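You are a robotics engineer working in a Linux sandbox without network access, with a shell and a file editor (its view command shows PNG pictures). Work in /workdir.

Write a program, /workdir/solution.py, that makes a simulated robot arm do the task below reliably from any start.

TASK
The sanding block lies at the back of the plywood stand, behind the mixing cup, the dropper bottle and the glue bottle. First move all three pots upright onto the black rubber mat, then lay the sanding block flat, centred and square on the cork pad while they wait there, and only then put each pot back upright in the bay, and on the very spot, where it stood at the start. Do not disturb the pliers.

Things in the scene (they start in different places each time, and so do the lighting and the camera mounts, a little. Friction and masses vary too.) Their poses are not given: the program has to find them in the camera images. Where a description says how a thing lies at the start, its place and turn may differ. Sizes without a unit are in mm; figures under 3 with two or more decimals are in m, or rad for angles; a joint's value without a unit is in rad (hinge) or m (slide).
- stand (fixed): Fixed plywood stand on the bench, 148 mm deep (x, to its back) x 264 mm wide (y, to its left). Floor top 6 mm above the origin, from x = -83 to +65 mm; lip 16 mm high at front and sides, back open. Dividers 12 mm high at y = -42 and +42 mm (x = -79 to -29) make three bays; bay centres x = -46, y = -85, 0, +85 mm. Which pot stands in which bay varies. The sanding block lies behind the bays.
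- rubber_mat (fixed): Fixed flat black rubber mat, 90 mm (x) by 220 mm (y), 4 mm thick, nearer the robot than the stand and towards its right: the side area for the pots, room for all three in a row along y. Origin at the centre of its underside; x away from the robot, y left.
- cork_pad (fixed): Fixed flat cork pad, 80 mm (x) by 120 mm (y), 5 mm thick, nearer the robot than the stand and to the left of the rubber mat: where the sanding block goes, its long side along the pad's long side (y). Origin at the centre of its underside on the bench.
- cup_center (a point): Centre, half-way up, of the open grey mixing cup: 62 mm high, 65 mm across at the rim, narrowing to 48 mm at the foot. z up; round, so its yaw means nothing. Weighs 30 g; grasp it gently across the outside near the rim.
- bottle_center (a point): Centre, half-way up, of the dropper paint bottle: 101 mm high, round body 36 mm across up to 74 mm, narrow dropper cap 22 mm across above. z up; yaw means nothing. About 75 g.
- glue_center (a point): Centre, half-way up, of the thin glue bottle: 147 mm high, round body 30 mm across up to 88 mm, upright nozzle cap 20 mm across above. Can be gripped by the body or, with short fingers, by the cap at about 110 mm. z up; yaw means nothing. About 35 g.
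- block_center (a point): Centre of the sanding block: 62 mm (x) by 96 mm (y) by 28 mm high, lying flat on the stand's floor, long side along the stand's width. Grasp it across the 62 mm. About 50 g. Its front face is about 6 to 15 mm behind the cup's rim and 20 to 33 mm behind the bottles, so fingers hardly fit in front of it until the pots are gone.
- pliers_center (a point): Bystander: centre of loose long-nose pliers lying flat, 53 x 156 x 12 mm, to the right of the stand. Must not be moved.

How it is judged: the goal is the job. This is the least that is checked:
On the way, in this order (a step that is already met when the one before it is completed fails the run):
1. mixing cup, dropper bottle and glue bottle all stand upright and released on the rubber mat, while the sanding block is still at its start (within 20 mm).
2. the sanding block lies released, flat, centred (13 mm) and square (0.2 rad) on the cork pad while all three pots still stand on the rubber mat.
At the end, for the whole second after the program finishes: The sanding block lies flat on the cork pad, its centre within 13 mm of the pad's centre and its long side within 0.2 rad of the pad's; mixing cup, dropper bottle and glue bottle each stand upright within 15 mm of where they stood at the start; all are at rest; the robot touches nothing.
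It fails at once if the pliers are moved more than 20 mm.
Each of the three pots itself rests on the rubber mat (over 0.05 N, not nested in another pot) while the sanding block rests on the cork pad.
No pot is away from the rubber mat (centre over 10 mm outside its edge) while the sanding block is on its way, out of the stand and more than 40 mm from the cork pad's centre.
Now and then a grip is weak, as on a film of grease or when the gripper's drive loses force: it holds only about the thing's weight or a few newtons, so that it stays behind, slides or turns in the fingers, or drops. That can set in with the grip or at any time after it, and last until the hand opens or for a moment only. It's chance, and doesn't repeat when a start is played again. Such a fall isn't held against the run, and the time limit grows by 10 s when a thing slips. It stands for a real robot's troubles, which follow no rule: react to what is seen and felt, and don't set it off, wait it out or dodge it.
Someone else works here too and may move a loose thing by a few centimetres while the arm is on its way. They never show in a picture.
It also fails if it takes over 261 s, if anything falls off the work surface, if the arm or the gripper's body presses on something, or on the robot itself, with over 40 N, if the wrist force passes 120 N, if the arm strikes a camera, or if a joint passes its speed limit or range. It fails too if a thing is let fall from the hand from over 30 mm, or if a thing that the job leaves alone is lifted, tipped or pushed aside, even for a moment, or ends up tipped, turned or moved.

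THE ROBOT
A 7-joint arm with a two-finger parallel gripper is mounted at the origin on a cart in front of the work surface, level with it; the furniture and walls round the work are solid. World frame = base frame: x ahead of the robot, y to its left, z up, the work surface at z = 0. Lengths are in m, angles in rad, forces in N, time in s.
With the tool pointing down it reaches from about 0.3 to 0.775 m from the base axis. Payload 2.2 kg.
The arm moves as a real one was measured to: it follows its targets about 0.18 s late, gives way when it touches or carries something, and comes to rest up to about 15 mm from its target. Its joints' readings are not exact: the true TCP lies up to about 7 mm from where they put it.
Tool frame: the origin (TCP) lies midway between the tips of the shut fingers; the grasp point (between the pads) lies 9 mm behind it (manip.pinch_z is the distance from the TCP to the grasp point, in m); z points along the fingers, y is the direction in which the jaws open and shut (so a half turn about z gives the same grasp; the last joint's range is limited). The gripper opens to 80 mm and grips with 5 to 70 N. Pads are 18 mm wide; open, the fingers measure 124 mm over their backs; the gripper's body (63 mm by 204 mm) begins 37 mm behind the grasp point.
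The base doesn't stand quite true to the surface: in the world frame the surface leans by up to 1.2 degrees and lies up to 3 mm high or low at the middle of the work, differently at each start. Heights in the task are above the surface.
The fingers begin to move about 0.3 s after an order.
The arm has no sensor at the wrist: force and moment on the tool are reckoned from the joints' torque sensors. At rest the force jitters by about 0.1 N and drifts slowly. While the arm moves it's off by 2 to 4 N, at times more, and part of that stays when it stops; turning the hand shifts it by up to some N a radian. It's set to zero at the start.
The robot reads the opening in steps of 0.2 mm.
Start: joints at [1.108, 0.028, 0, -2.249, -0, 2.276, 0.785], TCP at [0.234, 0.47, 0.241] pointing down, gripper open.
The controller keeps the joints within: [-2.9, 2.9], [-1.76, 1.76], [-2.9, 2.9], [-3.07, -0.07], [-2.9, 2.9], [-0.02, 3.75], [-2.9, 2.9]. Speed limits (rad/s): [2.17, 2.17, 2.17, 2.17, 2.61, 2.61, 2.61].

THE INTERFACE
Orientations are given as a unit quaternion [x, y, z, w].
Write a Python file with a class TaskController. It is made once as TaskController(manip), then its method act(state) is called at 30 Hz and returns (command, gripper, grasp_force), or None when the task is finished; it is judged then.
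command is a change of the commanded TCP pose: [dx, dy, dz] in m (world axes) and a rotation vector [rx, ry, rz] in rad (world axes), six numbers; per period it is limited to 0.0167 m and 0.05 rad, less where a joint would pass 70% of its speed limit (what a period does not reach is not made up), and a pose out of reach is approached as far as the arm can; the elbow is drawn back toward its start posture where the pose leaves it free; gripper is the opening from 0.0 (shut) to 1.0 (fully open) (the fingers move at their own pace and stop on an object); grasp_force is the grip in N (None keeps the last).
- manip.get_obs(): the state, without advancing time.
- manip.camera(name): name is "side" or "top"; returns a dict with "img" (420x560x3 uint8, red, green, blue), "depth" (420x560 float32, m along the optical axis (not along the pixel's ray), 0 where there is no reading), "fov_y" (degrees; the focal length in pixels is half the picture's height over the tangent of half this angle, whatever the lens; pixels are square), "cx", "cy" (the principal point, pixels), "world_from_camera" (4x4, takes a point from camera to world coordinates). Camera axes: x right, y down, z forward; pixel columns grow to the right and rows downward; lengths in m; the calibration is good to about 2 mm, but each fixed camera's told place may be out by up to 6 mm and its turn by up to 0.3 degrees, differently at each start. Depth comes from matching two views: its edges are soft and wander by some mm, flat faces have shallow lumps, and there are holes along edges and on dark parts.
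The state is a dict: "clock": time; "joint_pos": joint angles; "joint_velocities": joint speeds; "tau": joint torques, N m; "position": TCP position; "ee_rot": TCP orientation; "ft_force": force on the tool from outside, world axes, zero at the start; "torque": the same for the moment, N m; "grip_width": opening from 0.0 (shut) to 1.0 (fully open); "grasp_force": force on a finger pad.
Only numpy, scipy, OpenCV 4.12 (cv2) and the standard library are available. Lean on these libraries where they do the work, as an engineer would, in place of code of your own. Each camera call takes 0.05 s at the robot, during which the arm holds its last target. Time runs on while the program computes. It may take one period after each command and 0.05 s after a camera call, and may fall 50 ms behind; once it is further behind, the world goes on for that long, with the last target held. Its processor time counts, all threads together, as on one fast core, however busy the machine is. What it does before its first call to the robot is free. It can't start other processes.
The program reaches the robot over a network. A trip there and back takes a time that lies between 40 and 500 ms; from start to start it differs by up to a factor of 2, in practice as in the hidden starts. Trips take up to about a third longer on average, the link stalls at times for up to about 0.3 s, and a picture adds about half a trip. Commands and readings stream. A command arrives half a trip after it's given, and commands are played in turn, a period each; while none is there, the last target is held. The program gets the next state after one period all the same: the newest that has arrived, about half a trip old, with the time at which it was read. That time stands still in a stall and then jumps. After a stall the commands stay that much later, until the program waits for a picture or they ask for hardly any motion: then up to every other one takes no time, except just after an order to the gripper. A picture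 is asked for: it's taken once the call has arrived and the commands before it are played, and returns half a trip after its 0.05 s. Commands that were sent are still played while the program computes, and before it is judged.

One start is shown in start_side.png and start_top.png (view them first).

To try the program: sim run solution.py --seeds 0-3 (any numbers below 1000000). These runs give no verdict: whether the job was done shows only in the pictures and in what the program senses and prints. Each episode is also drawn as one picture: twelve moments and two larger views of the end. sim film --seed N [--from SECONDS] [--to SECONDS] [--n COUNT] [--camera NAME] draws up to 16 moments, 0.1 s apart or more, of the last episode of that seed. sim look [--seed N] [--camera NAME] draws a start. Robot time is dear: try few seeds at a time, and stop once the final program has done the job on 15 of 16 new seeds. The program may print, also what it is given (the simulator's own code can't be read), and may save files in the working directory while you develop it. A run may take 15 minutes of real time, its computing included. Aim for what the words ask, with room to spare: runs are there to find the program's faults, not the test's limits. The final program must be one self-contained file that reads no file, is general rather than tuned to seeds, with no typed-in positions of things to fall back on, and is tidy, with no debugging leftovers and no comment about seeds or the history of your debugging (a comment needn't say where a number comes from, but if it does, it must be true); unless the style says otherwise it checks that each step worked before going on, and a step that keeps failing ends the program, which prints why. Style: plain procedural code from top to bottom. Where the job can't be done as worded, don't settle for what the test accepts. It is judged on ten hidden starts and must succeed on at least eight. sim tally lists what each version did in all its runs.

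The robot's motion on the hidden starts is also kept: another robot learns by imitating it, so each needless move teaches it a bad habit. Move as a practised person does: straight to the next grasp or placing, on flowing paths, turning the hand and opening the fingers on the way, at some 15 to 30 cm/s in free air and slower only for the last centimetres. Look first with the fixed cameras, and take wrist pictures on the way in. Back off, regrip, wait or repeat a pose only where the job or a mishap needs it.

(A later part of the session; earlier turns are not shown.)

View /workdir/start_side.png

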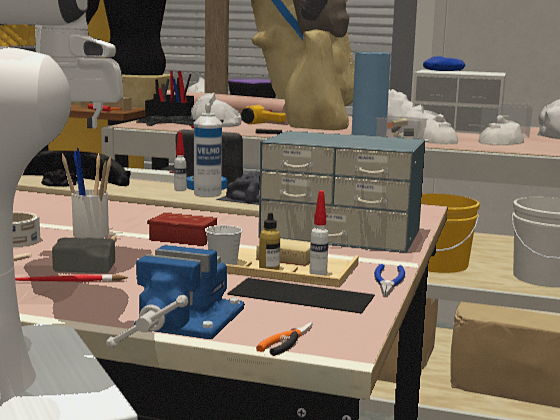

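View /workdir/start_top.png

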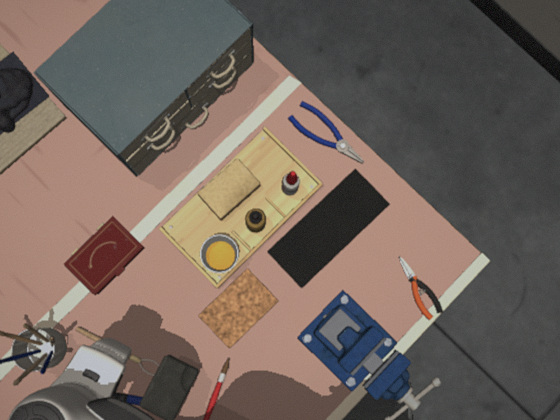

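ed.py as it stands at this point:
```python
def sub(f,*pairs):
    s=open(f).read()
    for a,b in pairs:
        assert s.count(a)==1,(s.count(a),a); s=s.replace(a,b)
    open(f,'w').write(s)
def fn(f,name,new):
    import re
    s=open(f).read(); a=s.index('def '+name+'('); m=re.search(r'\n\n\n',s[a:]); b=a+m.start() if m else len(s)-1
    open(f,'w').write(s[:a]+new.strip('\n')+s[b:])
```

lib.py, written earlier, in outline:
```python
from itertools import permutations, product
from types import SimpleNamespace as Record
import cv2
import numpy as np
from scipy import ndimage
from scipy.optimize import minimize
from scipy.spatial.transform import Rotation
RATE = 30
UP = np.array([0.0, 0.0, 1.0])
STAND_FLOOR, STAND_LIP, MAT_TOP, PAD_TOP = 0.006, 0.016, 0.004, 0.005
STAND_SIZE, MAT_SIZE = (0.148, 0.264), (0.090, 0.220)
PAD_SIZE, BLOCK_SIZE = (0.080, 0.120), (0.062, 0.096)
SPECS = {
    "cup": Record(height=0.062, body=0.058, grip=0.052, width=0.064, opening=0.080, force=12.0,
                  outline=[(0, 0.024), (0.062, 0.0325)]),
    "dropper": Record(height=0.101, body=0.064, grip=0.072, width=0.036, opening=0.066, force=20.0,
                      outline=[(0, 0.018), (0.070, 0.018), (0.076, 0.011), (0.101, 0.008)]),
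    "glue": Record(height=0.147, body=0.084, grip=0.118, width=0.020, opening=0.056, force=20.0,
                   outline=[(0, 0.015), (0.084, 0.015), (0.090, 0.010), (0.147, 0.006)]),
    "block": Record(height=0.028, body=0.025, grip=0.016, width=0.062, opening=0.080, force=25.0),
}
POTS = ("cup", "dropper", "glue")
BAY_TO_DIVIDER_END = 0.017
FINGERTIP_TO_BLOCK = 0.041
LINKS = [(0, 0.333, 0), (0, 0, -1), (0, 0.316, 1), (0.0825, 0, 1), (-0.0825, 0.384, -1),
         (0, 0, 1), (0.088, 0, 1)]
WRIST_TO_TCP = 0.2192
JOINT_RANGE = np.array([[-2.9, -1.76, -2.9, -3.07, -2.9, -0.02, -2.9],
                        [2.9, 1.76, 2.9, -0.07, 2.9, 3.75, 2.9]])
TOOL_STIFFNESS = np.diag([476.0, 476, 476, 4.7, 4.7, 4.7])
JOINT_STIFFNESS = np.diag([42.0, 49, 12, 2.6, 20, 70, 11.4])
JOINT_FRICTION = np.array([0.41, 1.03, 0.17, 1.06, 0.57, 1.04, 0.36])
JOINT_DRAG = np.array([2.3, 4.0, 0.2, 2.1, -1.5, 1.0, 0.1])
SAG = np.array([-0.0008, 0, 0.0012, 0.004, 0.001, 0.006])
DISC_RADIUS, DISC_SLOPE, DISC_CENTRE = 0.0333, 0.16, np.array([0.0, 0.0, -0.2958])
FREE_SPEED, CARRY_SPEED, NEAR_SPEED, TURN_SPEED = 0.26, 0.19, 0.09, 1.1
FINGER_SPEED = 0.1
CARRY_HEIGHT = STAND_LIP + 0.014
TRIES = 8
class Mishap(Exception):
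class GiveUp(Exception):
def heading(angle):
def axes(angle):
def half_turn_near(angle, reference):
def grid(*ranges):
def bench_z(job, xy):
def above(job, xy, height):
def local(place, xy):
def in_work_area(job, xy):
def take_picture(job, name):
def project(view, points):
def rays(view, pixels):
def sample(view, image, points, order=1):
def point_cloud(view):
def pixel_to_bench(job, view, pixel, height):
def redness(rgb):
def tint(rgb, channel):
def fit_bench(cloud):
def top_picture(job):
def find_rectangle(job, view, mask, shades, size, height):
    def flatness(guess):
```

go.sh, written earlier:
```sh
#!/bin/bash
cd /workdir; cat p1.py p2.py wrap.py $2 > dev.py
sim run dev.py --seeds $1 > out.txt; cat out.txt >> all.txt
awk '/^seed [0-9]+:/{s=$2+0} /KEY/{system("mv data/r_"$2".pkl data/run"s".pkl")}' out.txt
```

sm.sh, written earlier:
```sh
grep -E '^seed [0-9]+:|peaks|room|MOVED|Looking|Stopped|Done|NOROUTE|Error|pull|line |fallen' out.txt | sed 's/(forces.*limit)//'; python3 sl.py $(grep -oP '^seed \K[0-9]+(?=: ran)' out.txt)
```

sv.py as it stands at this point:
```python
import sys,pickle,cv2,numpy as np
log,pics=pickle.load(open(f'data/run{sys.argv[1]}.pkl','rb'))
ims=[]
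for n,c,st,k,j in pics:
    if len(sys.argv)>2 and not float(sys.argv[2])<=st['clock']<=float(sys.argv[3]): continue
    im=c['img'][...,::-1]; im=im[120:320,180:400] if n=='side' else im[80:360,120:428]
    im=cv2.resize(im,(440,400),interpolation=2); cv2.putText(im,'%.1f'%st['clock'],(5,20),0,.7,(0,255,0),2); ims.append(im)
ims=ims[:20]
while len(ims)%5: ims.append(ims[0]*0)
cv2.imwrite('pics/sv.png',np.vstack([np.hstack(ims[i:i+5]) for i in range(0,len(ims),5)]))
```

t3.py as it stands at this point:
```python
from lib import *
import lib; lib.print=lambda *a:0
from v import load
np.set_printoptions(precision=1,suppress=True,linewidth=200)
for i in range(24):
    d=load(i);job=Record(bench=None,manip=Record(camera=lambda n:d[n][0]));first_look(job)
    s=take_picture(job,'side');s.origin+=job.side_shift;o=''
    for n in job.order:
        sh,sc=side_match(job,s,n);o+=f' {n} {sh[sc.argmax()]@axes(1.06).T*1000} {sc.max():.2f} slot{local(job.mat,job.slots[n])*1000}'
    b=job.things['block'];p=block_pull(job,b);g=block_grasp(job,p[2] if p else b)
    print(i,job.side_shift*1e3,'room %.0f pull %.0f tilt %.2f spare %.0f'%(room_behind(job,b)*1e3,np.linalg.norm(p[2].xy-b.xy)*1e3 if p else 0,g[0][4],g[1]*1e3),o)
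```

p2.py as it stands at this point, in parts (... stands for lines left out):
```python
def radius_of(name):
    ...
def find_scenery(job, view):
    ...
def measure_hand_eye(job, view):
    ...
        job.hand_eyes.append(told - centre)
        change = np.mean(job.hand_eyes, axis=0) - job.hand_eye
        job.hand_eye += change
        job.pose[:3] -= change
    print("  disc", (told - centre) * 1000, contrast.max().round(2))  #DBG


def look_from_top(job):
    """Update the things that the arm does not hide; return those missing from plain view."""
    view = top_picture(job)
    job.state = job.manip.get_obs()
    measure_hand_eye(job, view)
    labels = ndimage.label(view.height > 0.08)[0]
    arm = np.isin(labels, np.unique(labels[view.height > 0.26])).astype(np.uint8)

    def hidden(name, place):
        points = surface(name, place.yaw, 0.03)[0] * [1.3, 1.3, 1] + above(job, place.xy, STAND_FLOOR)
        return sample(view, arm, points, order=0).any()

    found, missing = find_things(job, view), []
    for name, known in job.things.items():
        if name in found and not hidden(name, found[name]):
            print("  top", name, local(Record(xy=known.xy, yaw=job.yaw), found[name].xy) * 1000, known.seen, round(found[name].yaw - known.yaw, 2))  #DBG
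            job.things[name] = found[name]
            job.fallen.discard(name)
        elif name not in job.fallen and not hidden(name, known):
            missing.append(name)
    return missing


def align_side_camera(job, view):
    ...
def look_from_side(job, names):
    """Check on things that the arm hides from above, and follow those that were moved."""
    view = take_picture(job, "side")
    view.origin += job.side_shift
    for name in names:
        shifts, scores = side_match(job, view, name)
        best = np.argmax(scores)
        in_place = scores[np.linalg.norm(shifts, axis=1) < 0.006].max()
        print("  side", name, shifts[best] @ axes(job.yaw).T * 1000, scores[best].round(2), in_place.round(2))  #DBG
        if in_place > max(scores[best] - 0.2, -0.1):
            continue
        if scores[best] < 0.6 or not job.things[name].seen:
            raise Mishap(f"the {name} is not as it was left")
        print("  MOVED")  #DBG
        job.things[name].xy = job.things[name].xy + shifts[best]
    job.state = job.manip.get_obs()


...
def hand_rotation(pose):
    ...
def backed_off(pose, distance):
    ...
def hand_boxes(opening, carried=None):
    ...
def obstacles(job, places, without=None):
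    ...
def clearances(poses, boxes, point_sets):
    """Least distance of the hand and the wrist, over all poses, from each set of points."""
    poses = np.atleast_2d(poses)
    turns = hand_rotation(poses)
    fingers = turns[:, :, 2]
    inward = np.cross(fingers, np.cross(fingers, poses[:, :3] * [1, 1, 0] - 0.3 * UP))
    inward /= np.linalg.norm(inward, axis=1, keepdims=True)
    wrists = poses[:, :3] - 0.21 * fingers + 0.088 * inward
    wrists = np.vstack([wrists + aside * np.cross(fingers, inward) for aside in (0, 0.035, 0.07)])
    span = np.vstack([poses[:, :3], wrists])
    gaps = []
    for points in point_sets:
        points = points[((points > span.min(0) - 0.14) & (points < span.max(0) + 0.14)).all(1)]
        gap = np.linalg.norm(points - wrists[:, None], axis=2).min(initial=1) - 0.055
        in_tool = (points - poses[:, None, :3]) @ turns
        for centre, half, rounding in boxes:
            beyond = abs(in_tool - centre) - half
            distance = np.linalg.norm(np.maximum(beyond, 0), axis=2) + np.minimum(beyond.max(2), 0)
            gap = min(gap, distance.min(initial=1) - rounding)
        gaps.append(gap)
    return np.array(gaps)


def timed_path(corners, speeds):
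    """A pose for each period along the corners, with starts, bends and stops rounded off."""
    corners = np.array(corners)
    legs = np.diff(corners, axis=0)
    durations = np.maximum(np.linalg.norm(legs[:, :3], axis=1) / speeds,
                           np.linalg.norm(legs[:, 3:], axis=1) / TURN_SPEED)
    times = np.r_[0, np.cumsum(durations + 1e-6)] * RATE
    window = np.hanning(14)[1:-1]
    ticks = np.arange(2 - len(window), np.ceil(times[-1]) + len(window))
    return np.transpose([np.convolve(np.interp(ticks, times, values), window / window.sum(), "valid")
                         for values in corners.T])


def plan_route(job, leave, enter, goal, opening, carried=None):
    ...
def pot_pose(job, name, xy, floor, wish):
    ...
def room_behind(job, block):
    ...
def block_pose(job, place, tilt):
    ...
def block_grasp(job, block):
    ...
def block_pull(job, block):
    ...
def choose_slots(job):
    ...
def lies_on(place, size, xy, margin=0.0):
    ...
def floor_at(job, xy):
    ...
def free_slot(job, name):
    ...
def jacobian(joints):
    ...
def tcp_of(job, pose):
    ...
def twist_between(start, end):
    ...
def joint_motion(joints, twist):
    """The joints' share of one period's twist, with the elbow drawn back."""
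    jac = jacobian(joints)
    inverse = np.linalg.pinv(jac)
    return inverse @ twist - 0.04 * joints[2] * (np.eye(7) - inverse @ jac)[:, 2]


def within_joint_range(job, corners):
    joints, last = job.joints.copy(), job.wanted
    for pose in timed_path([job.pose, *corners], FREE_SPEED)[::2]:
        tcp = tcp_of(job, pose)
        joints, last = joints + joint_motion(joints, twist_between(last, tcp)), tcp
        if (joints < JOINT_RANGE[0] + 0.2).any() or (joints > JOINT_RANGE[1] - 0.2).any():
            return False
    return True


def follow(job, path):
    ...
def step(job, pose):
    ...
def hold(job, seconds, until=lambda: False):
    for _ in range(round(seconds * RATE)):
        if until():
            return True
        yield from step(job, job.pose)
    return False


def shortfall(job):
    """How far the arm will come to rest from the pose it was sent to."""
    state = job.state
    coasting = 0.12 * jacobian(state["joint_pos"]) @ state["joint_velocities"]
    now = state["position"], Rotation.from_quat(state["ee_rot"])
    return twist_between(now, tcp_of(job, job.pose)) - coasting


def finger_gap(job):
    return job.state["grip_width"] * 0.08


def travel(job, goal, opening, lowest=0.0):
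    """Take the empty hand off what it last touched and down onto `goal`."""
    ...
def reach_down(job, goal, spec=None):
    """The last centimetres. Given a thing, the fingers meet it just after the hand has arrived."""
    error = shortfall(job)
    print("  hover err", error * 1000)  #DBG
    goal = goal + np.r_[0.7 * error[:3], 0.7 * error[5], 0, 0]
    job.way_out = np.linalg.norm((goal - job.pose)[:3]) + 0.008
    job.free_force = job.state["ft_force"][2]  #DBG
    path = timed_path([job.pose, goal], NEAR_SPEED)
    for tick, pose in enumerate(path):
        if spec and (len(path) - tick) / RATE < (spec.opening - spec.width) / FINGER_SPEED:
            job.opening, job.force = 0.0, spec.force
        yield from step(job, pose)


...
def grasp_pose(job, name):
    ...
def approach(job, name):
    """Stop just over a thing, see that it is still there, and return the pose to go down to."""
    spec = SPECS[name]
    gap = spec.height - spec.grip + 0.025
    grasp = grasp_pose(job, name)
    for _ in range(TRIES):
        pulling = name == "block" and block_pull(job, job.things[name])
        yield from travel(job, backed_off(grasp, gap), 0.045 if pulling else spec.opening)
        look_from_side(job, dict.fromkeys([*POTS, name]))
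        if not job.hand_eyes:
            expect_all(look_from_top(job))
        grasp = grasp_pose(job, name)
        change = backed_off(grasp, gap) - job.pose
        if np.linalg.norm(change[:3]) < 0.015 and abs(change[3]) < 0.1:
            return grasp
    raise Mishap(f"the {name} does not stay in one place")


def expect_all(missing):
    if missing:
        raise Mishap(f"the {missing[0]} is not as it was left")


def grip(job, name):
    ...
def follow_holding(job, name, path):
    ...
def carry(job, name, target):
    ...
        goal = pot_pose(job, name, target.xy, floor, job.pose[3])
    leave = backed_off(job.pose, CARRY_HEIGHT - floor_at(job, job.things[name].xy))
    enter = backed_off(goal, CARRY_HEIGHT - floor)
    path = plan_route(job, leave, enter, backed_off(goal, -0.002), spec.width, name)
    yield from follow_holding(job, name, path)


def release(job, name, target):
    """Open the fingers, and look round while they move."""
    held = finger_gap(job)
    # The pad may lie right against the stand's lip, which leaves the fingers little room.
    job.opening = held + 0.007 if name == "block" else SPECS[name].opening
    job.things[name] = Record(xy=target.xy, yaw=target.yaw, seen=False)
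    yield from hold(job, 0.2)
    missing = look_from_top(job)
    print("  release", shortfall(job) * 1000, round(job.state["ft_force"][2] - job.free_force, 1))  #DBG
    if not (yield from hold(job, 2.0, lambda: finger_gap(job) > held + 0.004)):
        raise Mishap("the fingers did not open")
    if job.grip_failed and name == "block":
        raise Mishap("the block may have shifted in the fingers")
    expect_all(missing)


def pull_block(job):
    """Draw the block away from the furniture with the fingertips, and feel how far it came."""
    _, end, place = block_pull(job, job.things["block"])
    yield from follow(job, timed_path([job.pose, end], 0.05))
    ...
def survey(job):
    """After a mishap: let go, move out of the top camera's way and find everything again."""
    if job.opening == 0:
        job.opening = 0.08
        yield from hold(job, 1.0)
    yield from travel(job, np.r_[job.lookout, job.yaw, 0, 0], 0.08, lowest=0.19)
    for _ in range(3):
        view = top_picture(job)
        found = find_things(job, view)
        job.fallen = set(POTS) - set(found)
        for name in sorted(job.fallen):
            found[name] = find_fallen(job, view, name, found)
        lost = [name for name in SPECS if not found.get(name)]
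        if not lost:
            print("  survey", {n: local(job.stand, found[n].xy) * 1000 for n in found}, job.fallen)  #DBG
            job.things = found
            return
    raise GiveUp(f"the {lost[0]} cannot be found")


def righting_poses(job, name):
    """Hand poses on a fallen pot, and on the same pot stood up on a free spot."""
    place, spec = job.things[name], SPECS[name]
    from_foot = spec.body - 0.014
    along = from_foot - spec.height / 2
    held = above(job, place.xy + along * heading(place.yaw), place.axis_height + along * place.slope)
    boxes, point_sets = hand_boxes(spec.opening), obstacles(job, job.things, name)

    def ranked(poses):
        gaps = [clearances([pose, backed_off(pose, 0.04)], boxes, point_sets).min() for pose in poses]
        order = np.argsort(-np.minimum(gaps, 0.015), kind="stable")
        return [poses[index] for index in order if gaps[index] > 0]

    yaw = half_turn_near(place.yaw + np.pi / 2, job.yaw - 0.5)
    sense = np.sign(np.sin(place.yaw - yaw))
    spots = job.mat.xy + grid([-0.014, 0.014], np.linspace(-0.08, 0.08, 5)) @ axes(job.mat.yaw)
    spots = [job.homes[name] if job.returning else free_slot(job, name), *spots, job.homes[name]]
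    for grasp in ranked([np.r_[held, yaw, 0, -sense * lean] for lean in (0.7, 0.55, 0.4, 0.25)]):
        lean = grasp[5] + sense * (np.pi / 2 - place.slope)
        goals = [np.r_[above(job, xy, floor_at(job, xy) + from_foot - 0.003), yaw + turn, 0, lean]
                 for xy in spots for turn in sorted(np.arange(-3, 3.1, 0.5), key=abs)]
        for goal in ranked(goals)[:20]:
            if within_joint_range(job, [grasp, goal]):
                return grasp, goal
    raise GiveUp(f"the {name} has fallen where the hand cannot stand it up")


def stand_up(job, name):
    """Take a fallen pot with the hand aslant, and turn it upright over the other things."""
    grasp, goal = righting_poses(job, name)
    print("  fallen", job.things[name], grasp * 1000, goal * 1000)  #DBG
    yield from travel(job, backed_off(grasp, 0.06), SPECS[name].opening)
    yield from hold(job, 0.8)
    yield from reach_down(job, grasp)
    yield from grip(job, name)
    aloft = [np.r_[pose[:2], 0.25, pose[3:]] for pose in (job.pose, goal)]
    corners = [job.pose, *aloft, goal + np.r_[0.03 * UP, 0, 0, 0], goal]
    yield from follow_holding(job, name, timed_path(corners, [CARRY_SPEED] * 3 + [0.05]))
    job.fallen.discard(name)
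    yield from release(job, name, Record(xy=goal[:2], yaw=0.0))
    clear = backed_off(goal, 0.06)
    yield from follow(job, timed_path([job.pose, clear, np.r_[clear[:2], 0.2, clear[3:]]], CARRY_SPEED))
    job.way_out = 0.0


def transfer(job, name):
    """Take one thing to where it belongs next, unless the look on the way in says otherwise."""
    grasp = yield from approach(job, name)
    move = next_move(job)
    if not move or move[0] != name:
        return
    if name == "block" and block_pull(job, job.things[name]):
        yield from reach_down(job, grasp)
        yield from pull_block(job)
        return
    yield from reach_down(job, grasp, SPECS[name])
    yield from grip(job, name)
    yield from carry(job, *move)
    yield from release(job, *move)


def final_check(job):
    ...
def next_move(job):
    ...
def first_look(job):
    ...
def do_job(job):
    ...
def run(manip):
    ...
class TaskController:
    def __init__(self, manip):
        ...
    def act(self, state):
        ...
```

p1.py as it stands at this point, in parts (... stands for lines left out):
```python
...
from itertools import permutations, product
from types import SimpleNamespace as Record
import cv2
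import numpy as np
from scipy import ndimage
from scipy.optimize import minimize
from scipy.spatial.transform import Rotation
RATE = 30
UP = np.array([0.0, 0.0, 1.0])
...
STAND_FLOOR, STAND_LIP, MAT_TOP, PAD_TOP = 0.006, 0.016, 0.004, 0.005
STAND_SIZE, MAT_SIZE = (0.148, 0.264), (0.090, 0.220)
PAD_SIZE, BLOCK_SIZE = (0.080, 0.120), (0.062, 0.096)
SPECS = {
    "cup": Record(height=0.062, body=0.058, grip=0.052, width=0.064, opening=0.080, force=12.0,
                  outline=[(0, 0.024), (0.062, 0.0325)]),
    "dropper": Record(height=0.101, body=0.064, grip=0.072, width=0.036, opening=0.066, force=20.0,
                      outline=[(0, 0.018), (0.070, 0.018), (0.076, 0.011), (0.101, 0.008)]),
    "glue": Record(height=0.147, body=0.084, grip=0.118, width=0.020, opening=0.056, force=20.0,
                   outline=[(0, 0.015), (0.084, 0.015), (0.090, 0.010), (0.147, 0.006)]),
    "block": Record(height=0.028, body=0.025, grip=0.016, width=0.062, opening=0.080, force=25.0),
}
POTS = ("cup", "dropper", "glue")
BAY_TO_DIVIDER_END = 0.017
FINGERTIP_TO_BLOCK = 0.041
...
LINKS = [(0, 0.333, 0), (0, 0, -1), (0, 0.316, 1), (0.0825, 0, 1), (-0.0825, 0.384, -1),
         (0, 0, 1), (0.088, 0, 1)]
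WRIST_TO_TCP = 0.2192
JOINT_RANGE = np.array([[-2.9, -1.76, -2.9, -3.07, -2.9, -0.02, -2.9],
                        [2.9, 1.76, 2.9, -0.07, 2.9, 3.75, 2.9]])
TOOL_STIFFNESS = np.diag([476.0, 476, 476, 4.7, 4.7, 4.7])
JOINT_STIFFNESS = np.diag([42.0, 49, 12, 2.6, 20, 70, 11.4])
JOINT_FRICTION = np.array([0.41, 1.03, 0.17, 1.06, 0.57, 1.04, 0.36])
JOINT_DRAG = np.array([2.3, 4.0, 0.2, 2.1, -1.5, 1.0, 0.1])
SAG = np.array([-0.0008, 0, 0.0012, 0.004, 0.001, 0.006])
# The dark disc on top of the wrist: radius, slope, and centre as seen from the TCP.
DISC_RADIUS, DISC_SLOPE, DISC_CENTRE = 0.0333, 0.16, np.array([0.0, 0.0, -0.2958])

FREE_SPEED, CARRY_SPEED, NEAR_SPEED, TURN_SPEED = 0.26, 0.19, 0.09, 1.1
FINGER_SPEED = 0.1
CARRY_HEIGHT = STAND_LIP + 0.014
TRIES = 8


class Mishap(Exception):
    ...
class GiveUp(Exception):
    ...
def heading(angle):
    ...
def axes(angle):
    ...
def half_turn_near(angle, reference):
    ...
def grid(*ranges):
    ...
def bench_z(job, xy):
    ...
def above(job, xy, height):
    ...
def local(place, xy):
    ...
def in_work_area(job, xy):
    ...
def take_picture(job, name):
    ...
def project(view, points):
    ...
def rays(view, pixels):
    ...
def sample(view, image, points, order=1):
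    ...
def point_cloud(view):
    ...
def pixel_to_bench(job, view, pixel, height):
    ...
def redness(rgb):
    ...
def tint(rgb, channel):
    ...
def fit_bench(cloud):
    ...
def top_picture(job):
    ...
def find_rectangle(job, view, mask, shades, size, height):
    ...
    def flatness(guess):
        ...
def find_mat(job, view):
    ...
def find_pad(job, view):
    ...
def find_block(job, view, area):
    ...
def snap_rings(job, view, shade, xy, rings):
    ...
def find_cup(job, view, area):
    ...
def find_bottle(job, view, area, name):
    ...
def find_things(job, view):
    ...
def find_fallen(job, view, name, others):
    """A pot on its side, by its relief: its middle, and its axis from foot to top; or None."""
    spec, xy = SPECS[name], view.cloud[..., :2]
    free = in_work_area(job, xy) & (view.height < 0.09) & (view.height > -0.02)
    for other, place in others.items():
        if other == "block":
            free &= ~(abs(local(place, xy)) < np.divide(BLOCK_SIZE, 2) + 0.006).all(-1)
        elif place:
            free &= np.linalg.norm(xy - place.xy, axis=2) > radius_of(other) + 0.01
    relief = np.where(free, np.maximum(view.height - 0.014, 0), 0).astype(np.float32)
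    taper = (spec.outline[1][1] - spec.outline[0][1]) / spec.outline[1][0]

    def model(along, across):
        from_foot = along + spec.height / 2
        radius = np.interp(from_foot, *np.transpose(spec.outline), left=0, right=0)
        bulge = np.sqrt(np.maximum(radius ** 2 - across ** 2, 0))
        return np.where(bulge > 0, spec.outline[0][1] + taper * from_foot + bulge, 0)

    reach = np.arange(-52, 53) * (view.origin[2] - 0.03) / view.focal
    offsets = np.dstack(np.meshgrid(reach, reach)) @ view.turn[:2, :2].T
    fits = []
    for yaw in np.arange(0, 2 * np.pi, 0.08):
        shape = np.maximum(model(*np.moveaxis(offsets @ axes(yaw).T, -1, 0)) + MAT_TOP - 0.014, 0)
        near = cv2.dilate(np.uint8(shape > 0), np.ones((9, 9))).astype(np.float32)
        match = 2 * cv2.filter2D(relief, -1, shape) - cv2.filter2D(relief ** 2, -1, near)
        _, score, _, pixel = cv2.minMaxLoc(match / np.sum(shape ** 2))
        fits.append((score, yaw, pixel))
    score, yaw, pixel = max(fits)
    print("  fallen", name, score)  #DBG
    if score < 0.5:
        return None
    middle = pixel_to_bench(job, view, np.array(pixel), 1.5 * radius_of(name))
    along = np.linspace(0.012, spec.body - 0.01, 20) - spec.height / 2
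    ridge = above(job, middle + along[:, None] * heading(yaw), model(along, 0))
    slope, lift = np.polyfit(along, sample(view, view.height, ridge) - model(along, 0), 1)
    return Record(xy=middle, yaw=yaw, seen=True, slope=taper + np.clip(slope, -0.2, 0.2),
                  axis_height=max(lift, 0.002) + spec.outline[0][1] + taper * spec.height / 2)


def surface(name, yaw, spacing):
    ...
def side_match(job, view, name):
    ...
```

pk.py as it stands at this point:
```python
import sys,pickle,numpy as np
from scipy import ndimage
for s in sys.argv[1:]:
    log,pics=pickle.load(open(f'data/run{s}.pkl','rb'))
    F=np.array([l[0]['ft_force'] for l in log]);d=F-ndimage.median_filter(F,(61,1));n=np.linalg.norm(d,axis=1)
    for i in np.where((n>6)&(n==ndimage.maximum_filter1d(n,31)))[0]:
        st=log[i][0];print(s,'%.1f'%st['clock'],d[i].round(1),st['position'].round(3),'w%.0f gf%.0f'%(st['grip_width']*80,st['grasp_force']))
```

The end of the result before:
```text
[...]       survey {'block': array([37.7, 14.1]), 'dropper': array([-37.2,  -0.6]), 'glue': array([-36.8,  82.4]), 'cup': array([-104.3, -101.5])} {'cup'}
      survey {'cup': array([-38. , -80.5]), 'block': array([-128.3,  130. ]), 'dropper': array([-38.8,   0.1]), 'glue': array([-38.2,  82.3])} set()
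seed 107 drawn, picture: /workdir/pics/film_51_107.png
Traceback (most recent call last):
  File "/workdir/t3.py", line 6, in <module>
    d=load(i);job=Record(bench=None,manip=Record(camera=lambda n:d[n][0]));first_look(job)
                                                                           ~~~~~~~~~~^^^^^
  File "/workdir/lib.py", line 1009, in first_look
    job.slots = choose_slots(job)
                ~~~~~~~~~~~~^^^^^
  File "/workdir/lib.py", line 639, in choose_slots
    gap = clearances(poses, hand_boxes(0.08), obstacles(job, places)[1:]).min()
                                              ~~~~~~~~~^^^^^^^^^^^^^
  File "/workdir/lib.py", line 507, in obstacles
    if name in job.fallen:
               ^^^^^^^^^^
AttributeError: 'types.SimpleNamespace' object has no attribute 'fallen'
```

```bash
cd /workdir; sed -i 's/Record(bench=None,/Record(bench=None,fallen=set(),/' t3.py; tac all.txt | sed '/^seed 104: ran/q' | tac | sed '/KEY/q' | grep -v 'top .*True' | cut -c1-120; python3 sv.py 104; cp pics/sv.png pics/a.png; python3 sv.py 100; python3 -c "
import cv2,numpy as np
cv2.imwrite('pics/sv.png',np.vstack([cv2.imread('pics/a.png'),cv2.imread('pics/sv.png')]))"; wc -l lib.py
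```

View /workdir/pics/sv.png

```text
seed 104: ran (52.24 s, 4.88 s of it while the program computed)
  peaks (forces smoothed over 0.04 s; joint_speed as a share of its limit): {'wrist_N': 8.15, 'joint_speed': 0.63}
  printed:
      slots [18, 17, 12, 11, 12, 11, 6, 5, 6, 5, 6, 5]
    ['dropper', 'glue', 'cup'] room 0.13354784187595567 1480 [-8.  -6.   1.5]
    0.0 dropper
      route 0 0 0 [16. 16. 16. 16. 16.]
      side cup [ 0.2 -2.8] 0.79 0.79
      side dropper [-1.3 -1.5] 0.94 0.94
      side glue [0. 0.] 0.8 0.8
      disc [ 5.7 -0.8  5.5] 0.68
      hover err [-0.3 -0.8  0.4  2.6  1.8 12.1]
      grip 35.2 20.0 [-0.  -1.1  0.6  0.3  1.6 -5.3] 0.7
      route 0 0 0 [16. 16. 16. 16.]
      disc [ 6.1 -1.5  5.3] 0.63
      release [-0.2  0.1  0.9 -1.1 -1.5  6.1] -0.8
    9.0 glue
      route 0 0 0 [16.  16.  16.   1.1 16. ]
      side cup [-1.3 -1.5] 0.77 0.77
      side dropper [56.2 30.5] -0.73 -0.93
    Looking again: the dropper is not as it was left.
      route 0 0 0 [16. 16. 16. 16. 16.]
      fallen dropper 0.8344735376050322
      survey {'cup': array([-37. ,  87.2]), 'block': array([ 35.8, -11.2]), 'glue': array([-37.5,  -1.8]), 'dropper': ar
    13.1 dropper
      fallen namespace(xy=array([0.4, 0.1]), yaw=np.float64(4.32), seen=True, slope=np.float64(0.10573778200108984), axi
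      route 0 0 0 [16. 16. 16. 16. 16.]
      hover err [ 0.6 -0.3  1.4  4.5 -4.5 -6.7]
      grip 35.4 19.9 [ -0.6  -0.2  -0.1 -11.3  -6.1  -0.6] 0.2
      release [ -0.3  -2.9  -1.5  -8.2  85.9 -56.5] -1.0
    27.7 glue
      route 0 0 0 [16. 16. 16. 16. 16.]
      side cup [-1.5  1.3] 0.77 0.77
      side dropper [3.8 7.3] 0.93 0.81
      side glue [0. 0.] 0.8 0.8
      hover err [ 37.3   3.1  -1.7 -73.9 -22.2 -13.9]
      grip 16.7 18.7 [ 33.7  -2.2  -3.3 -80.9 -19.8 -11.7] 0.6
      route 0 0 0 [16.  16.   4.6 16. ]
      disc [ 5.3 -1.3  4.7] 0.67
      release [ 33.4   1.   -3.3 -77.1 -26.2 -14.7] -0.0
    35.3 cup
      route 0 0 0 [16.  14.7 16.   1.2 16. ]
      side cup [-2.6 -3. ] 0.77 0.77
      side dropper [3.8 7.3] 0.9 0.77
      side glue [-26.3  12.5] 0.82 -0.42
    Looking again: the glue is not as it was left.
      route 0 0 0 [16.  14.7 16.  16.  16. ]
      survey {'cup': array([-36.9,  87.3]), 'block': array([ 35.8, -11.2]), 'dropper': array([-128.3, -144.8]), 'glue': 
    39.9 cup
      route 0 0 0 [16.  14.7 16.  16.  16. ]
      side cup [-1.3 -1.5] 0.79 0.79
      side dropper [-4.1 -1.7] 0.95 0.95
      side glue [-4.3  1.1] 0.82 0.82
      hover err [ 31.9   1.1  -2.  -72.3 -20.4 -12.4]
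      grip 4.6 12.5 [ 33.6  -0.9  -4.  -76.  -18.1 -13.9] -3.2
    Looking again: the fingers did not get hold of the cup.
      route 0 0 0 [16.  -9.6 16.  16.  16. ]
      fallen cup 0.95201199740512
      survey {'block': array([ 36. , -11.6]), 'dropper': array([-128.5, -144.7]), 'glue': array([-160.3,  -64.3]), 'cup'
    48.5 cup
    Stopped: the cup has fallen where the hand cannot stand it up.
    KEY 3429135
1058 lib.py
```

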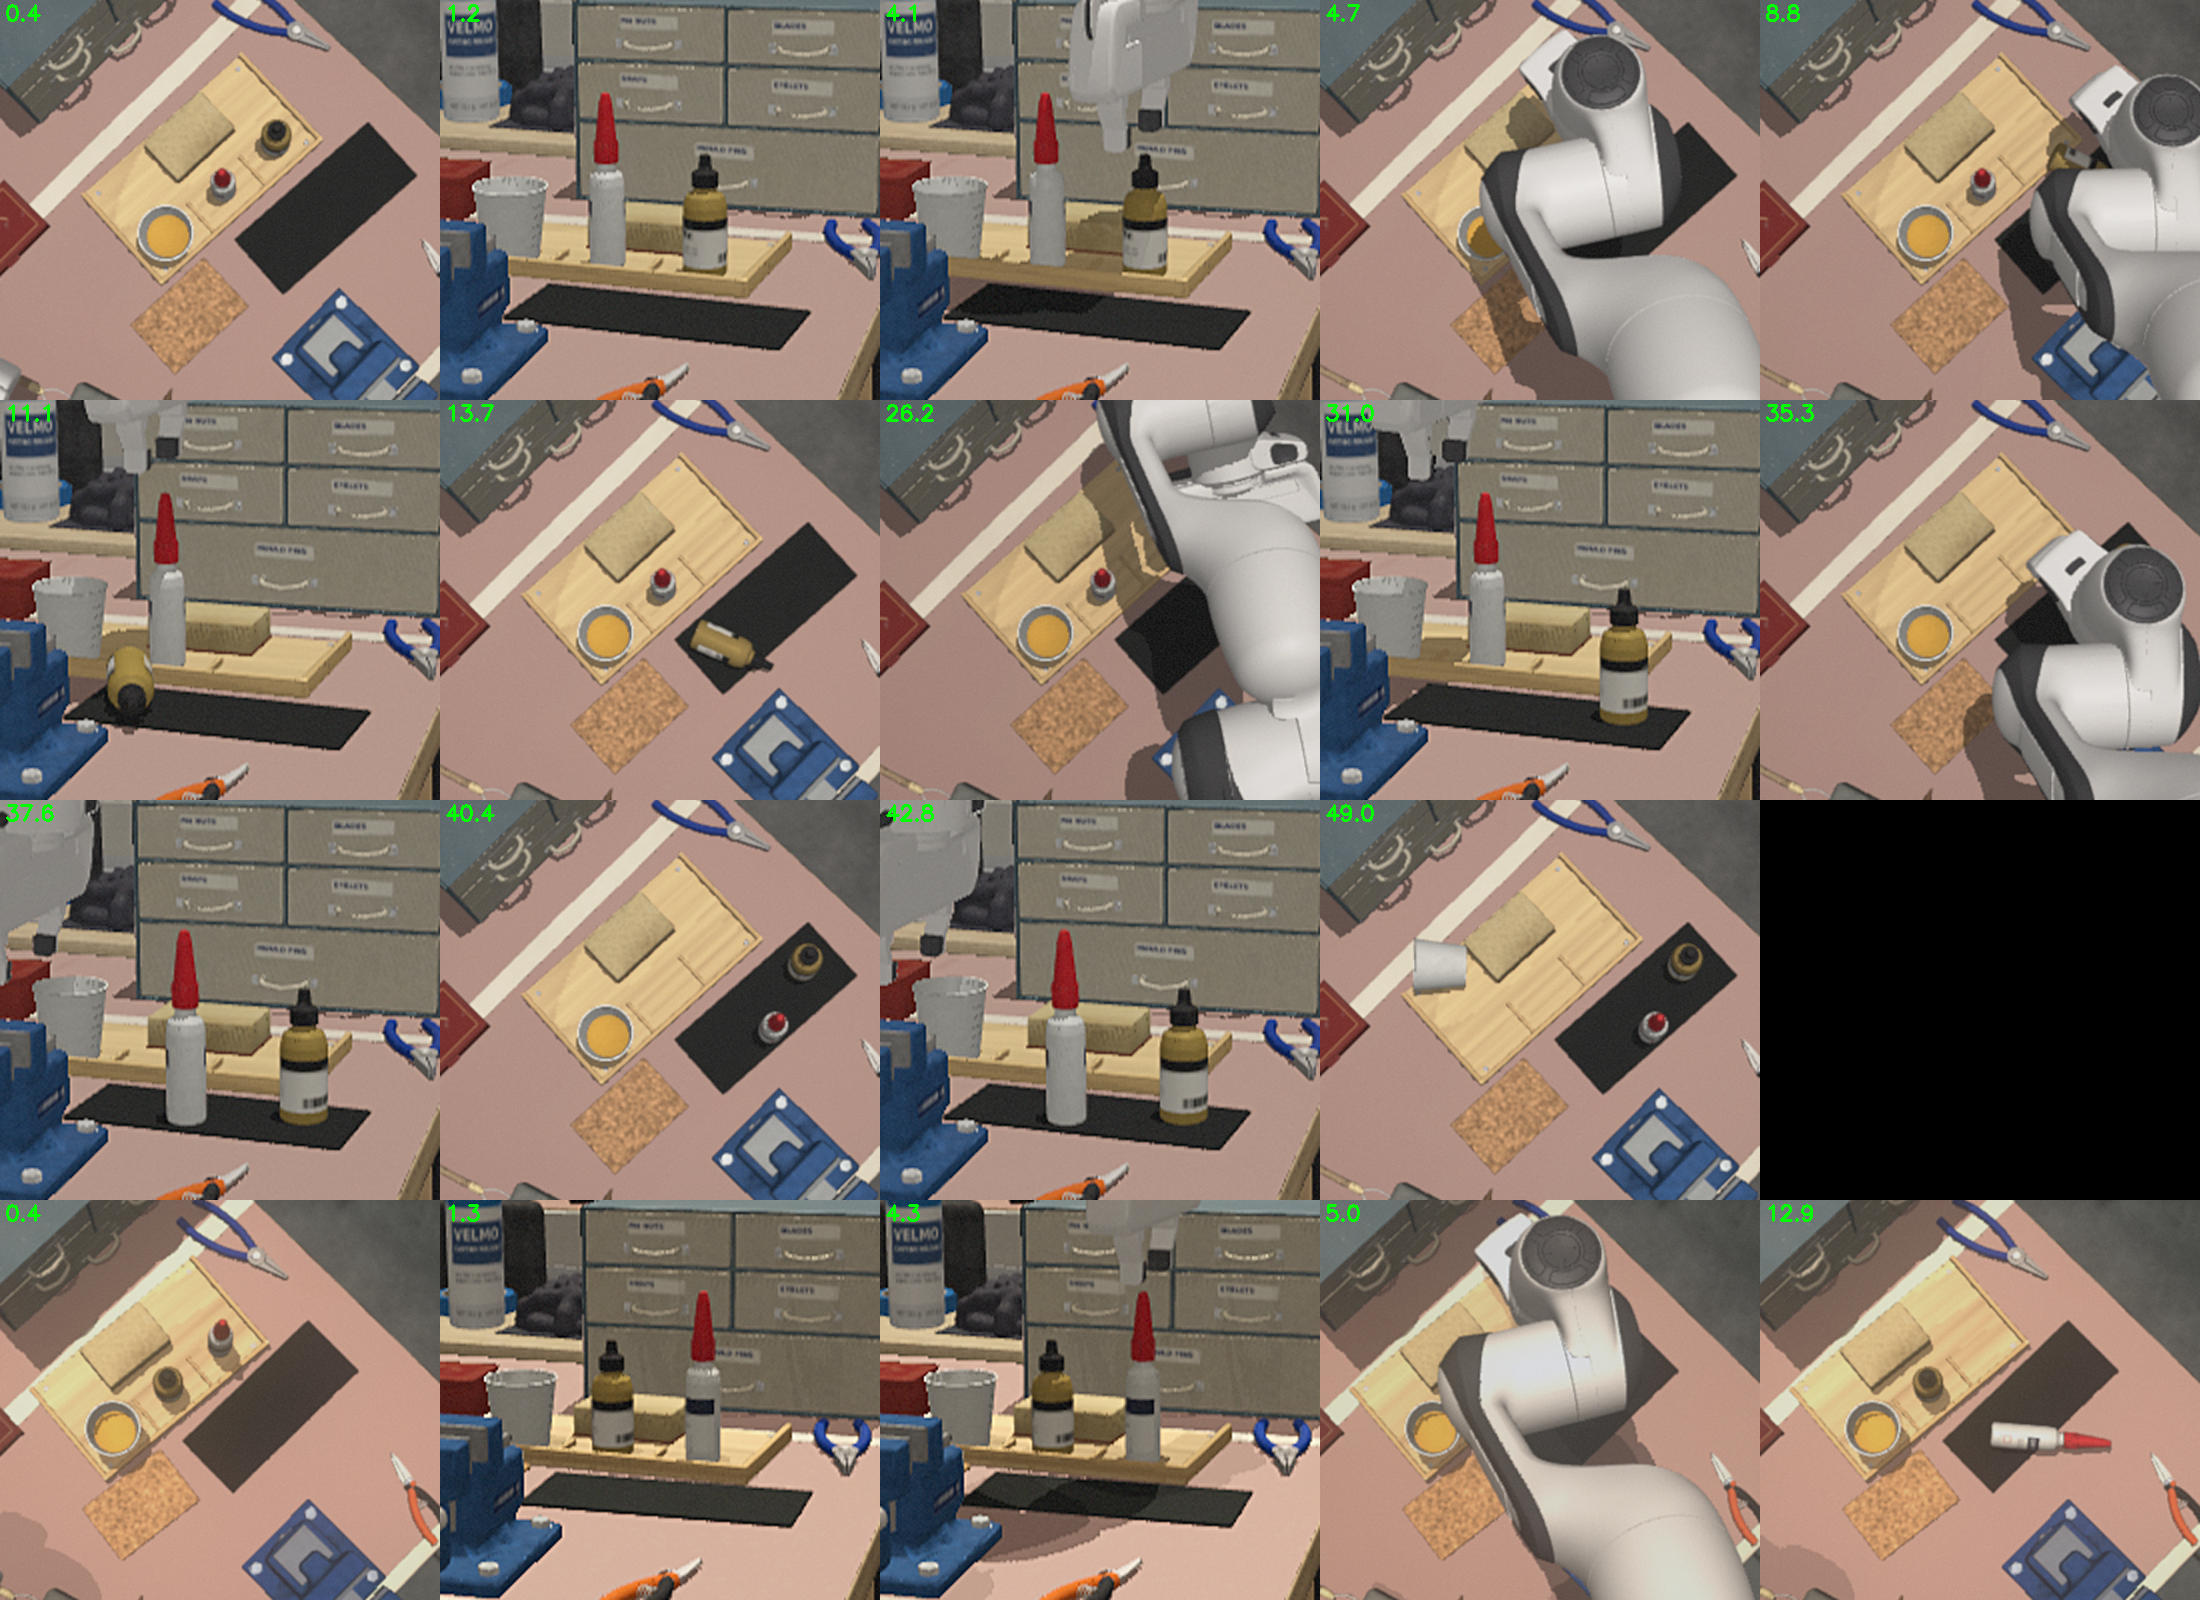

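```bash
cd /workdir; python3 - <<'E'
from ed import *
fn('p2.py','within_joint_range','''
def joint_travel(job, corners):
    """How far the joints turn on the way through some poses; infinite if one nears its stop."""
    joints, last, total = job.joints, job.wanted, 0.0
    for pose in timed_path([job.pose, *corners], FREE_SPEED)[::2]:
        tcp = tcp_of(job, pose)
        motion = joint_motion(joints, twist_between(last, tcp))
        joints, last, total = joints + motion, tcp, total + np.linalg.norm(motion)
        if (joints < JOINT_RANGE[0] + 0.2).any() or (joints > JOINT_RANGE[1] - 0.2).any():
            return np.inf
    return total
''')
fn('p2.py','righting_poses','''
def righting_poses(job, name):
    """Hand poses on a fallen pot, and on the same pot stood up on a free spot."""
    place, spec = job.things[name], SPECS[name]
    from_foot = spec.body - 0.012
    along = from_foot - spec.height / 2
    held = above(job, place.xy + along * heading(place.yaw), place.axis_height + along * place.slope)
    boxes, point_sets = hand_boxes(spec.opening), obstacles(job, job.things, name)

    def room(pose):
        return min(clearances([pose, backed_off(pose, 0.04)], boxes, point_sets).min(), 0.012)

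    spots = job.mat.xy + grid([-0.012], [-0.08, 0, 0.08]) @ axes(job.mat.yaw)
    spots = [free_slot(job, name), job.homes[name], *spots]
    options = []
    for sense in (1, -1):
        yaw = (place.yaw - sense * np.pi / 2 + np.pi) % (2 * np.pi) - np.pi
        grasp = max((np.r_[held, yaw, 0, -sense * lean] for lean in (0.7, 0.55, 0.4, 0.25)), key=room)
        if room(grasp) < 0 or joint_travel(job, [grasp]) == np.inf:
            continue
        lean = grasp[5] + sense * (np.pi / 2 - place.slope)
        for (rank, xy), goal_yaw in product(enumerate(spots), np.arange(-3, 3.1, 0.5)):
            goal = np.r_[above(job, xy, floor_at(job, xy) + from_foot - 0.003), goal_yaw, 0, lean]
            if (gap := room(goal)) > 0.004:
                options.append((joint_travel(job, [grasp, goal]) + 0.3 * rank - 100 * gap, grasp, goal))
    cost, *poses = min(options, key=lambda option: option[0], default=[np.inf])
    if cost == np.inf:
        raise GiveUp(f"the {name} has fallen where the hand cannot stand it up")
    return poses
''')
sub('p2.py',("def finger_gap(",'''def make_up_lost_motion(job):
    """The controller drops what it cannot follow; if the resting arm is far off, send that again."""
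    for _ in range(3):
        error = shortfall(job)
        if np.linalg.norm(error[:3]) < 0.009 and np.linalg.norm(error[3:]) < 0.04:
            return
        print("  RESYNC", error * 1000)  #DBG
        job.joints = np.array(job.state["joint_pos"])
        for _ in range(10):
            job.target = job.target[0] - error[:3] / 10, Rotation.from_rotvec(-error[3:] / 10) * job.target[1]
            yield from step(job, job.pose)
        yield from hold(job, 1.0)


def finger_gap('''),
("    error = shortfall(job)\n    print(\"  hover","    yield from make_up_lost_motion(job)\n    error = shortfall(job)\n    print(\"  hover"),
("""    corners = [job.pose, *aloft, goal + np.r_[0.03 * UP, 0, 0, 0], goal]
    yield from follow_holding(job, name, timed_path(corners, [CARRY_SPEED] * 3 + [0.05]))
""","""    corners = [job.pose, *aloft, goal + np.r_[0.05 * UP, 0, 0, 0]]
    yield from follow_holding(job, name, timed_path(corners, CARRY_SPEED))
    yield from hold(job, 1.0)
    yield from reach_down(job, goal)
"""),("    yield from hold(job, 0.8)\n    yield from reach_down(job, grasp)","    yield from hold(job, 1.0)\n    yield from reach_down(job, grasp)"),
("pose[:2], 0.25, pose","pose[:2], 0.24, pose"),
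("np.linalg.norm(legs[:, 3:], axis=1) / TURN_SPEED","np.linalg.norm(legs[:, 3:] / TURN_SPEEDS, axis=1)"),
("        in_tool = (points","        gap = min(gap, wrists[:, 2].min() - 0.07)\n        in_tool = (points"),
("""    yield from release(job, *move)
""","""    yield from release(job, *move)
"""))
fn('p2.py','release','''
def release(job, name, target):
    """Open the fingers. With a pot, look round while they move. The block will be out of sight
    for a while, so feel to the last that it was held; and open little, as the stand is close."""
    spec, held = SPECS[name], finger_gap(job)
    job.opening = min(held + 0.007, spec.opening) if name == "block" else spec.opening
    job.things[name] = Record(xy=target.xy, yaw=target.yaw, seen=False)
    if name != "block":
        yield from hold(job, 0.2)
        look_from_top(job)
    yield from hold(job, 2.0, lambda: abs(finger_gap(job) - held) > 0.004)
    print("  release", shortfall(job) * 1000, round(job.state["ft_force"][2] - job.free_force, 1))  #DBG
    if finger_gap(job) < held + 0.004 or (job.grip_failed and name == "block"):
        raise Mishap(f"the {name} may have slipped")
''')
fn('p2.py','expect_all','@@');sub('p2.py',("@@\n\n\n",""),("expect_all(look_from_top(job))","look_from_top(job)"),
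("found, missing = find_things(job, view), []","found = find_things(job, view)"),("            missing.append(name)\n    return missing",'            raise Mishap(f"the {name} is not as it was left")'),
("does not hide; return those missing from plain view.","does not hide."),
("""    if job.opening == 0:
        job.opening = 0.08
        yield from hold(job, 1.0)
""","""    job.opening = job.opening or 0.08
    yield from hold(job, 0.8)
"""),
("""        if until():
            return True
        yield from step(job, job.pose)
    return False""","""        if until():
            return
        yield from step(job, job.pose)"""))
sub('p1.py',("NEAR_SPEED, TURN_SPEED = 0.26, 0.19, 0.09, 1.1","NEAR_SPEED = 0.26, 0.19, 0.09\nTURN_SPEEDS = np.array([1.1, 0.5, 0.5])"))
E
sed -i 's/MOVED|/MOVED|RESYNC|/' sm.sh; cat p1.py p2.py > lib.py; cat > t5.py <<'E'
from lib import *
import pickle,sys,time
np.set_printoptions(precision=3,suppress=True,linewidth=200)
for s,ts in((100,12.9),(104,13.7),(104,49)):
    log,pics=pickle.load(open(f'data/run{s}.pkl','rb'));n,c,st,k,j=min(pics,key=lambda p:abs(p[2]['clock']-ts))
    job=Record(**j,manip=Record(camera=lambda n:c,pinch_z=.0088));v=top_picture(job);f=find_things(job,v);job.fallen=set(POTS)-set(f);name=min(job.fallen)
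    f[name]=find_fallen(job,v,name,f);job.things=f;print(f[name]);t=time.time()
    try: print(righting_poses(job,name),time.time()-t)
    except GiveUp as e:
        p=f[name]
        for l in(.7,.4,.25): print(clearances(np.r_[p.xy,.02,p.yaw-np.pi/2,0,-l],hand_boxes(.06),obstacles(job,f,name)))
E
python3 t5.py
```

```text
  fallen glue 0.7612774126687504
namespace(xy=array([0.466, 0.102]), yaw=np.float64(4.64), seen=True, slope=np.float64(0.0031461252526204463), axis_height=np.float64(0.01782495965357132))
[-0.003  0.122  0.122  0.122]
[-0.003  0.143  0.143  0.123]
[-0.003  0.151  0.146  0.123]
  fallen dropper 0.8344735376050322
namespace(xy=array([0.438, 0.143]), yaw=np.float64(4.32), seen=True, slope=np.float64(0.10573778200108984), axis_height=np.float64(0.021734961912922915))
[array([ 0.437,  0.142,  0.02 , -0.392,  0.   ,  0.25 ]), array([ 0.537,  0.047,  0.049, -1.   ,  0.   , -1.215])] 0.44595837593078613
  fallen cup 0.95201199740512
namespace(xy=array([0.535, 0.347]), yaw=np.float64(1.52), seen=True, slope=np.float64(0.06448776646876297), axis_height=0.030250000000000003)
[-0.02   0.009  0.116  0.116]
[-0.001  0.011  0.146  0.146]
[0.007 0.012 0.154 0.154]
```

```bash
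cd /workdir; python3 - <<'E'
from ed import *
sub('p2.py',("        grasp = max((np.r_[held, yaw, 0, -sense * lean] for lean in (0.7, 0.55, 0.4, 0.25)), key=room)",
"""        grasp = max((np.r_[held + 0.02 * abs(tilt) * UP, yaw, tilt, -sense * lean]
                     for lean, tilt in product((0.7, 0.55, 0.4, 0.25), (0, -0.22, 0.22))),
                    key=lambda pose: room(pose) + 0.015 * abs(pose[5]))"""))
sub('p1.py',("np.clip(slope, -0.2, 0.2)","np.clip(0.6 * slope, -0.2, 0.2)"))
E
cat p1.py p2.py > lib.py; python3 t5.py | grep -v -e fallen -e names && python3 t3.py | tail -1 && {
inj(){ sed "s/NTH/$2/;s/TICK/$3/" inj.tpl > inj.py; ./go.sh $1 inj.py; bash sm.sh | cut -c1-250; grep -e survey -e picture out.txt; }; inj 100 1 8; inj 104 1 8; inj 106 4 14; inj 102 5 10; }
```

```text
[array([ 0.466,  0.104,  0.022, -0.072, -0.22 ,  0.7  ]), array([ 0.561,  0.072,  0.072,  0.   ,  0.   , -0.869])] 0.7966880798339844
[array([ 0.437,  0.142,  0.024, -0.392, -0.22 ,  0.4  ]), array([ 0.537,  0.047,  0.049, -1.   ,  0.   , -1.107])] 0.4850292205810547
[array([ 0.535,  0.362,  0.035, -0.051,  0.22 , -0.25 ]), array([0.453, 0.292, 0.048, 1.   , 0.   , 1.227])] 0.2996559143066406
23 [ 4.  -4.  -0.6] room 62 pull 28 tilt 0.24 spare 4  dropper [1.7 1. ] 0.88 slot[-19. -74.] glue [1.7 1. ] 0.72 slot[-22.  -0.] cup [-1.7 -1. ] 0.89 slot[-13.  74.]
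seed 100: ran (77.35 s, 4.42 s of it while the program computed)
  peaks : {'wrist_N': 9.42, 'joint_speed': 0.46}
    ['glue', 'dropper', 'cup'] room 0.1004687415718341 1631 [ -0.  -10.    4.6]
    Looking again: the glue slipped from the fingers.
      fallen glue 0.7724242822132741
      fallen namespace(xy=array([0.5, 0.1]), yaw=np.float64(4.64), seen=True, slope=np.float64(0.0045767413615356405), axis_height=0.017) [ 467.8  102.    20.9  -72.4 -220.   700. ] [ 561.    72.    71.7    0.     0.  -866.2]
    Done: the block is on the pad and the pots are back in their bays.
100  |7s F0-20 w3.2-24.2 |21s F20-20 w29.1-29.1 |35s F20-20 w35.2-35.2 |42s F12-12 w62.6-62.6 |48s F25-25 w61.6-61.6 |55s F12-12 w62.8-62.8 |61s F20-20 w35.2-35.2 |68s F20-20 w19.4-19.4
      survey {'cup': array([-36.8,  85. ]), 'block': array([35.1,  5.3]), 'dropper': array([-37.7,  -0.7]), 'glue': array([-184.4,  -71.8])} {'glue'}
      survey {'cup': array([-41.1,  87.7]), 'block': array([-128.4,  119. ]), 'dropper': array([-38.1,   1.1]), 'glue': array([-37.4, -84.8])} set()
seed 100 drawn, picture: /workdir/pics/film_52_100.png
seed 104: ran (84.91 s, 4.3 s of it while the program computed)
  peaks : {'wrist_N': 10.22, 'joint_speed': 0.49}
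    ['dropper', 'glue', 'cup'] room 0.13354784187595567 1480 [-6.  -4.   1.9]
    Looking again: the dropper may have slipped.
      fallen dropper 0.8649186424905158
      fallen namespace(xy=array([0.4, 0.1]), yaw=np.float64(4.32), seen=True, slope=np.float64(0.03426145838231456), axis_height=0.019999999999999997) [ 437.4  143.6   22.4 -392.4 -220.   400. ] [  536.6    46.6    48.9 -1000.      0.  -1136.5]
      RESYNC [20.1 14.8 16.3 22.3 -3.4  8.5]
    Looking again: the dropper is not as it was left.
    Done: the block is on the pad and the pots are back in their bays.
104  |7s F0-20 w13.6-40.0 |21s F20-20 w35.4-35.4 |38s F20-20 w19.4-19.4 |50s F12-12 w63.0-63.0 |56s F25-25 w61.6-61.6 |63s F12-12 w62.8-62.8 |69s F20-20 w19.4-19.4 |76s F20-20 w35.2-35.2
      survey {'cup': array([-37. ,  87.2]), 'block': array([ 36.1, -11.2]), 'glue': array([-37.1,  -1.4]), 'dropper': array([-145.6,  -12.5])} {'dropper'}
      survey {'cup': array([-36.7,  86.9]), 'block': array([ 36. , -11.1]), 'dropper': array([-141.8, -144.6]), 'glue': array([-140.2,  -79.5])} set()
      survey {'cup': array([-39.7,  89.5]), 'block': array([-127.7,  127.9]), 'dropper': array([-36.9, -84.1]), 'glue': array([-38.5,   0.1])} set()
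seed 104 drawn, picture: /workdir/pics/film_53_104.png
seed 106: ran (71.03 s, 2.13 s of it while the program computed)
  peaks : {'wrist_N': 13.08, 'joint_speed': 0.46}
    ['cup', 'glue', 'dropper'] room 0.11519808109770735 1583 [ -2.  -10.    4.7]
    Looking again: the block may have slipped.
    Looking again: the block may have slipped.
    Done: the block is on the pad and the pots are back in their bays.
106  |8s F12-12 w63.3-63.3 |15s F20-20 w19.4-19.4 |22s F20-20 w35.2-35.2 |29s F0-22 w35.2-66.4 |40s F2-25 w61.3-61.6 |51s F20-20 w35.2-35.2 |58s F20-20 w19.4-19.4 |65s F12-12 w63.0-63.0
      survey {'cup': array([-134.2, -169.1]), 'block': array([-10.4,  51.1]), 'dropper': array([-129.4,  -21. ]), 'glue': array([-131.2,  -95.6])} set()
      survey {'cup': array([-134.2, -169.1]), 'block': array([-125.2,  107.8]), 'dropper': array([-129.3,  -20.5]), 'glue': array([-131.5,  -95.7])} set()
seed 106 drawn, picture: /workdir/pics/film_54_106.png
seed 102: ran (81.27 s, 4.18 s of it while the program computed)
  peaks : {'wrist_N': 9.19, 'joint_speed': 0.46}
    ['dropper', 'cup', 'glue'] room 0.14726068036706857 1417 [4.  8.  9.5]
    Looking again: the glue is not as it was left.
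      fallen glue 0.7618045214307323
      fallen namespace(xy=array([0.5, 0.2]), yaw=np.float64(1.36), seen=True, slope=np.float64(-0.06762436303537553), axis_height=np.float64(0.022949760629439278)) [ 495.   248.5   25.3 -210.8    0.  -700. ] [469.2 273.9  77.5 500.    0.  938.4]
    Done: the block is on the pad and the pots are back in their bays.
102  |8s F20-20 w35.2-35.2 |15s F12-12 w62.8-62.8 |22s F20-20 w19.4-19.4 |30s F25-25 w61.6-61.6 |37s F0-20 w6.1-24.2 |54s F20-20 w29.6-29.6 |69s F12-12 w63.0-63.0 |75s F20-20 w35.2-35.2
      survey {'cup': array([-136.4,  -85.4]), 'block': array([-123.4,  118.6]), 'dropper': array([-133.8, -158.5]), 'glue': array([-34.8,  51.3])} {'glue'}
seed 102 drawn, picture: /workdir/pics/film_55_102.png
```

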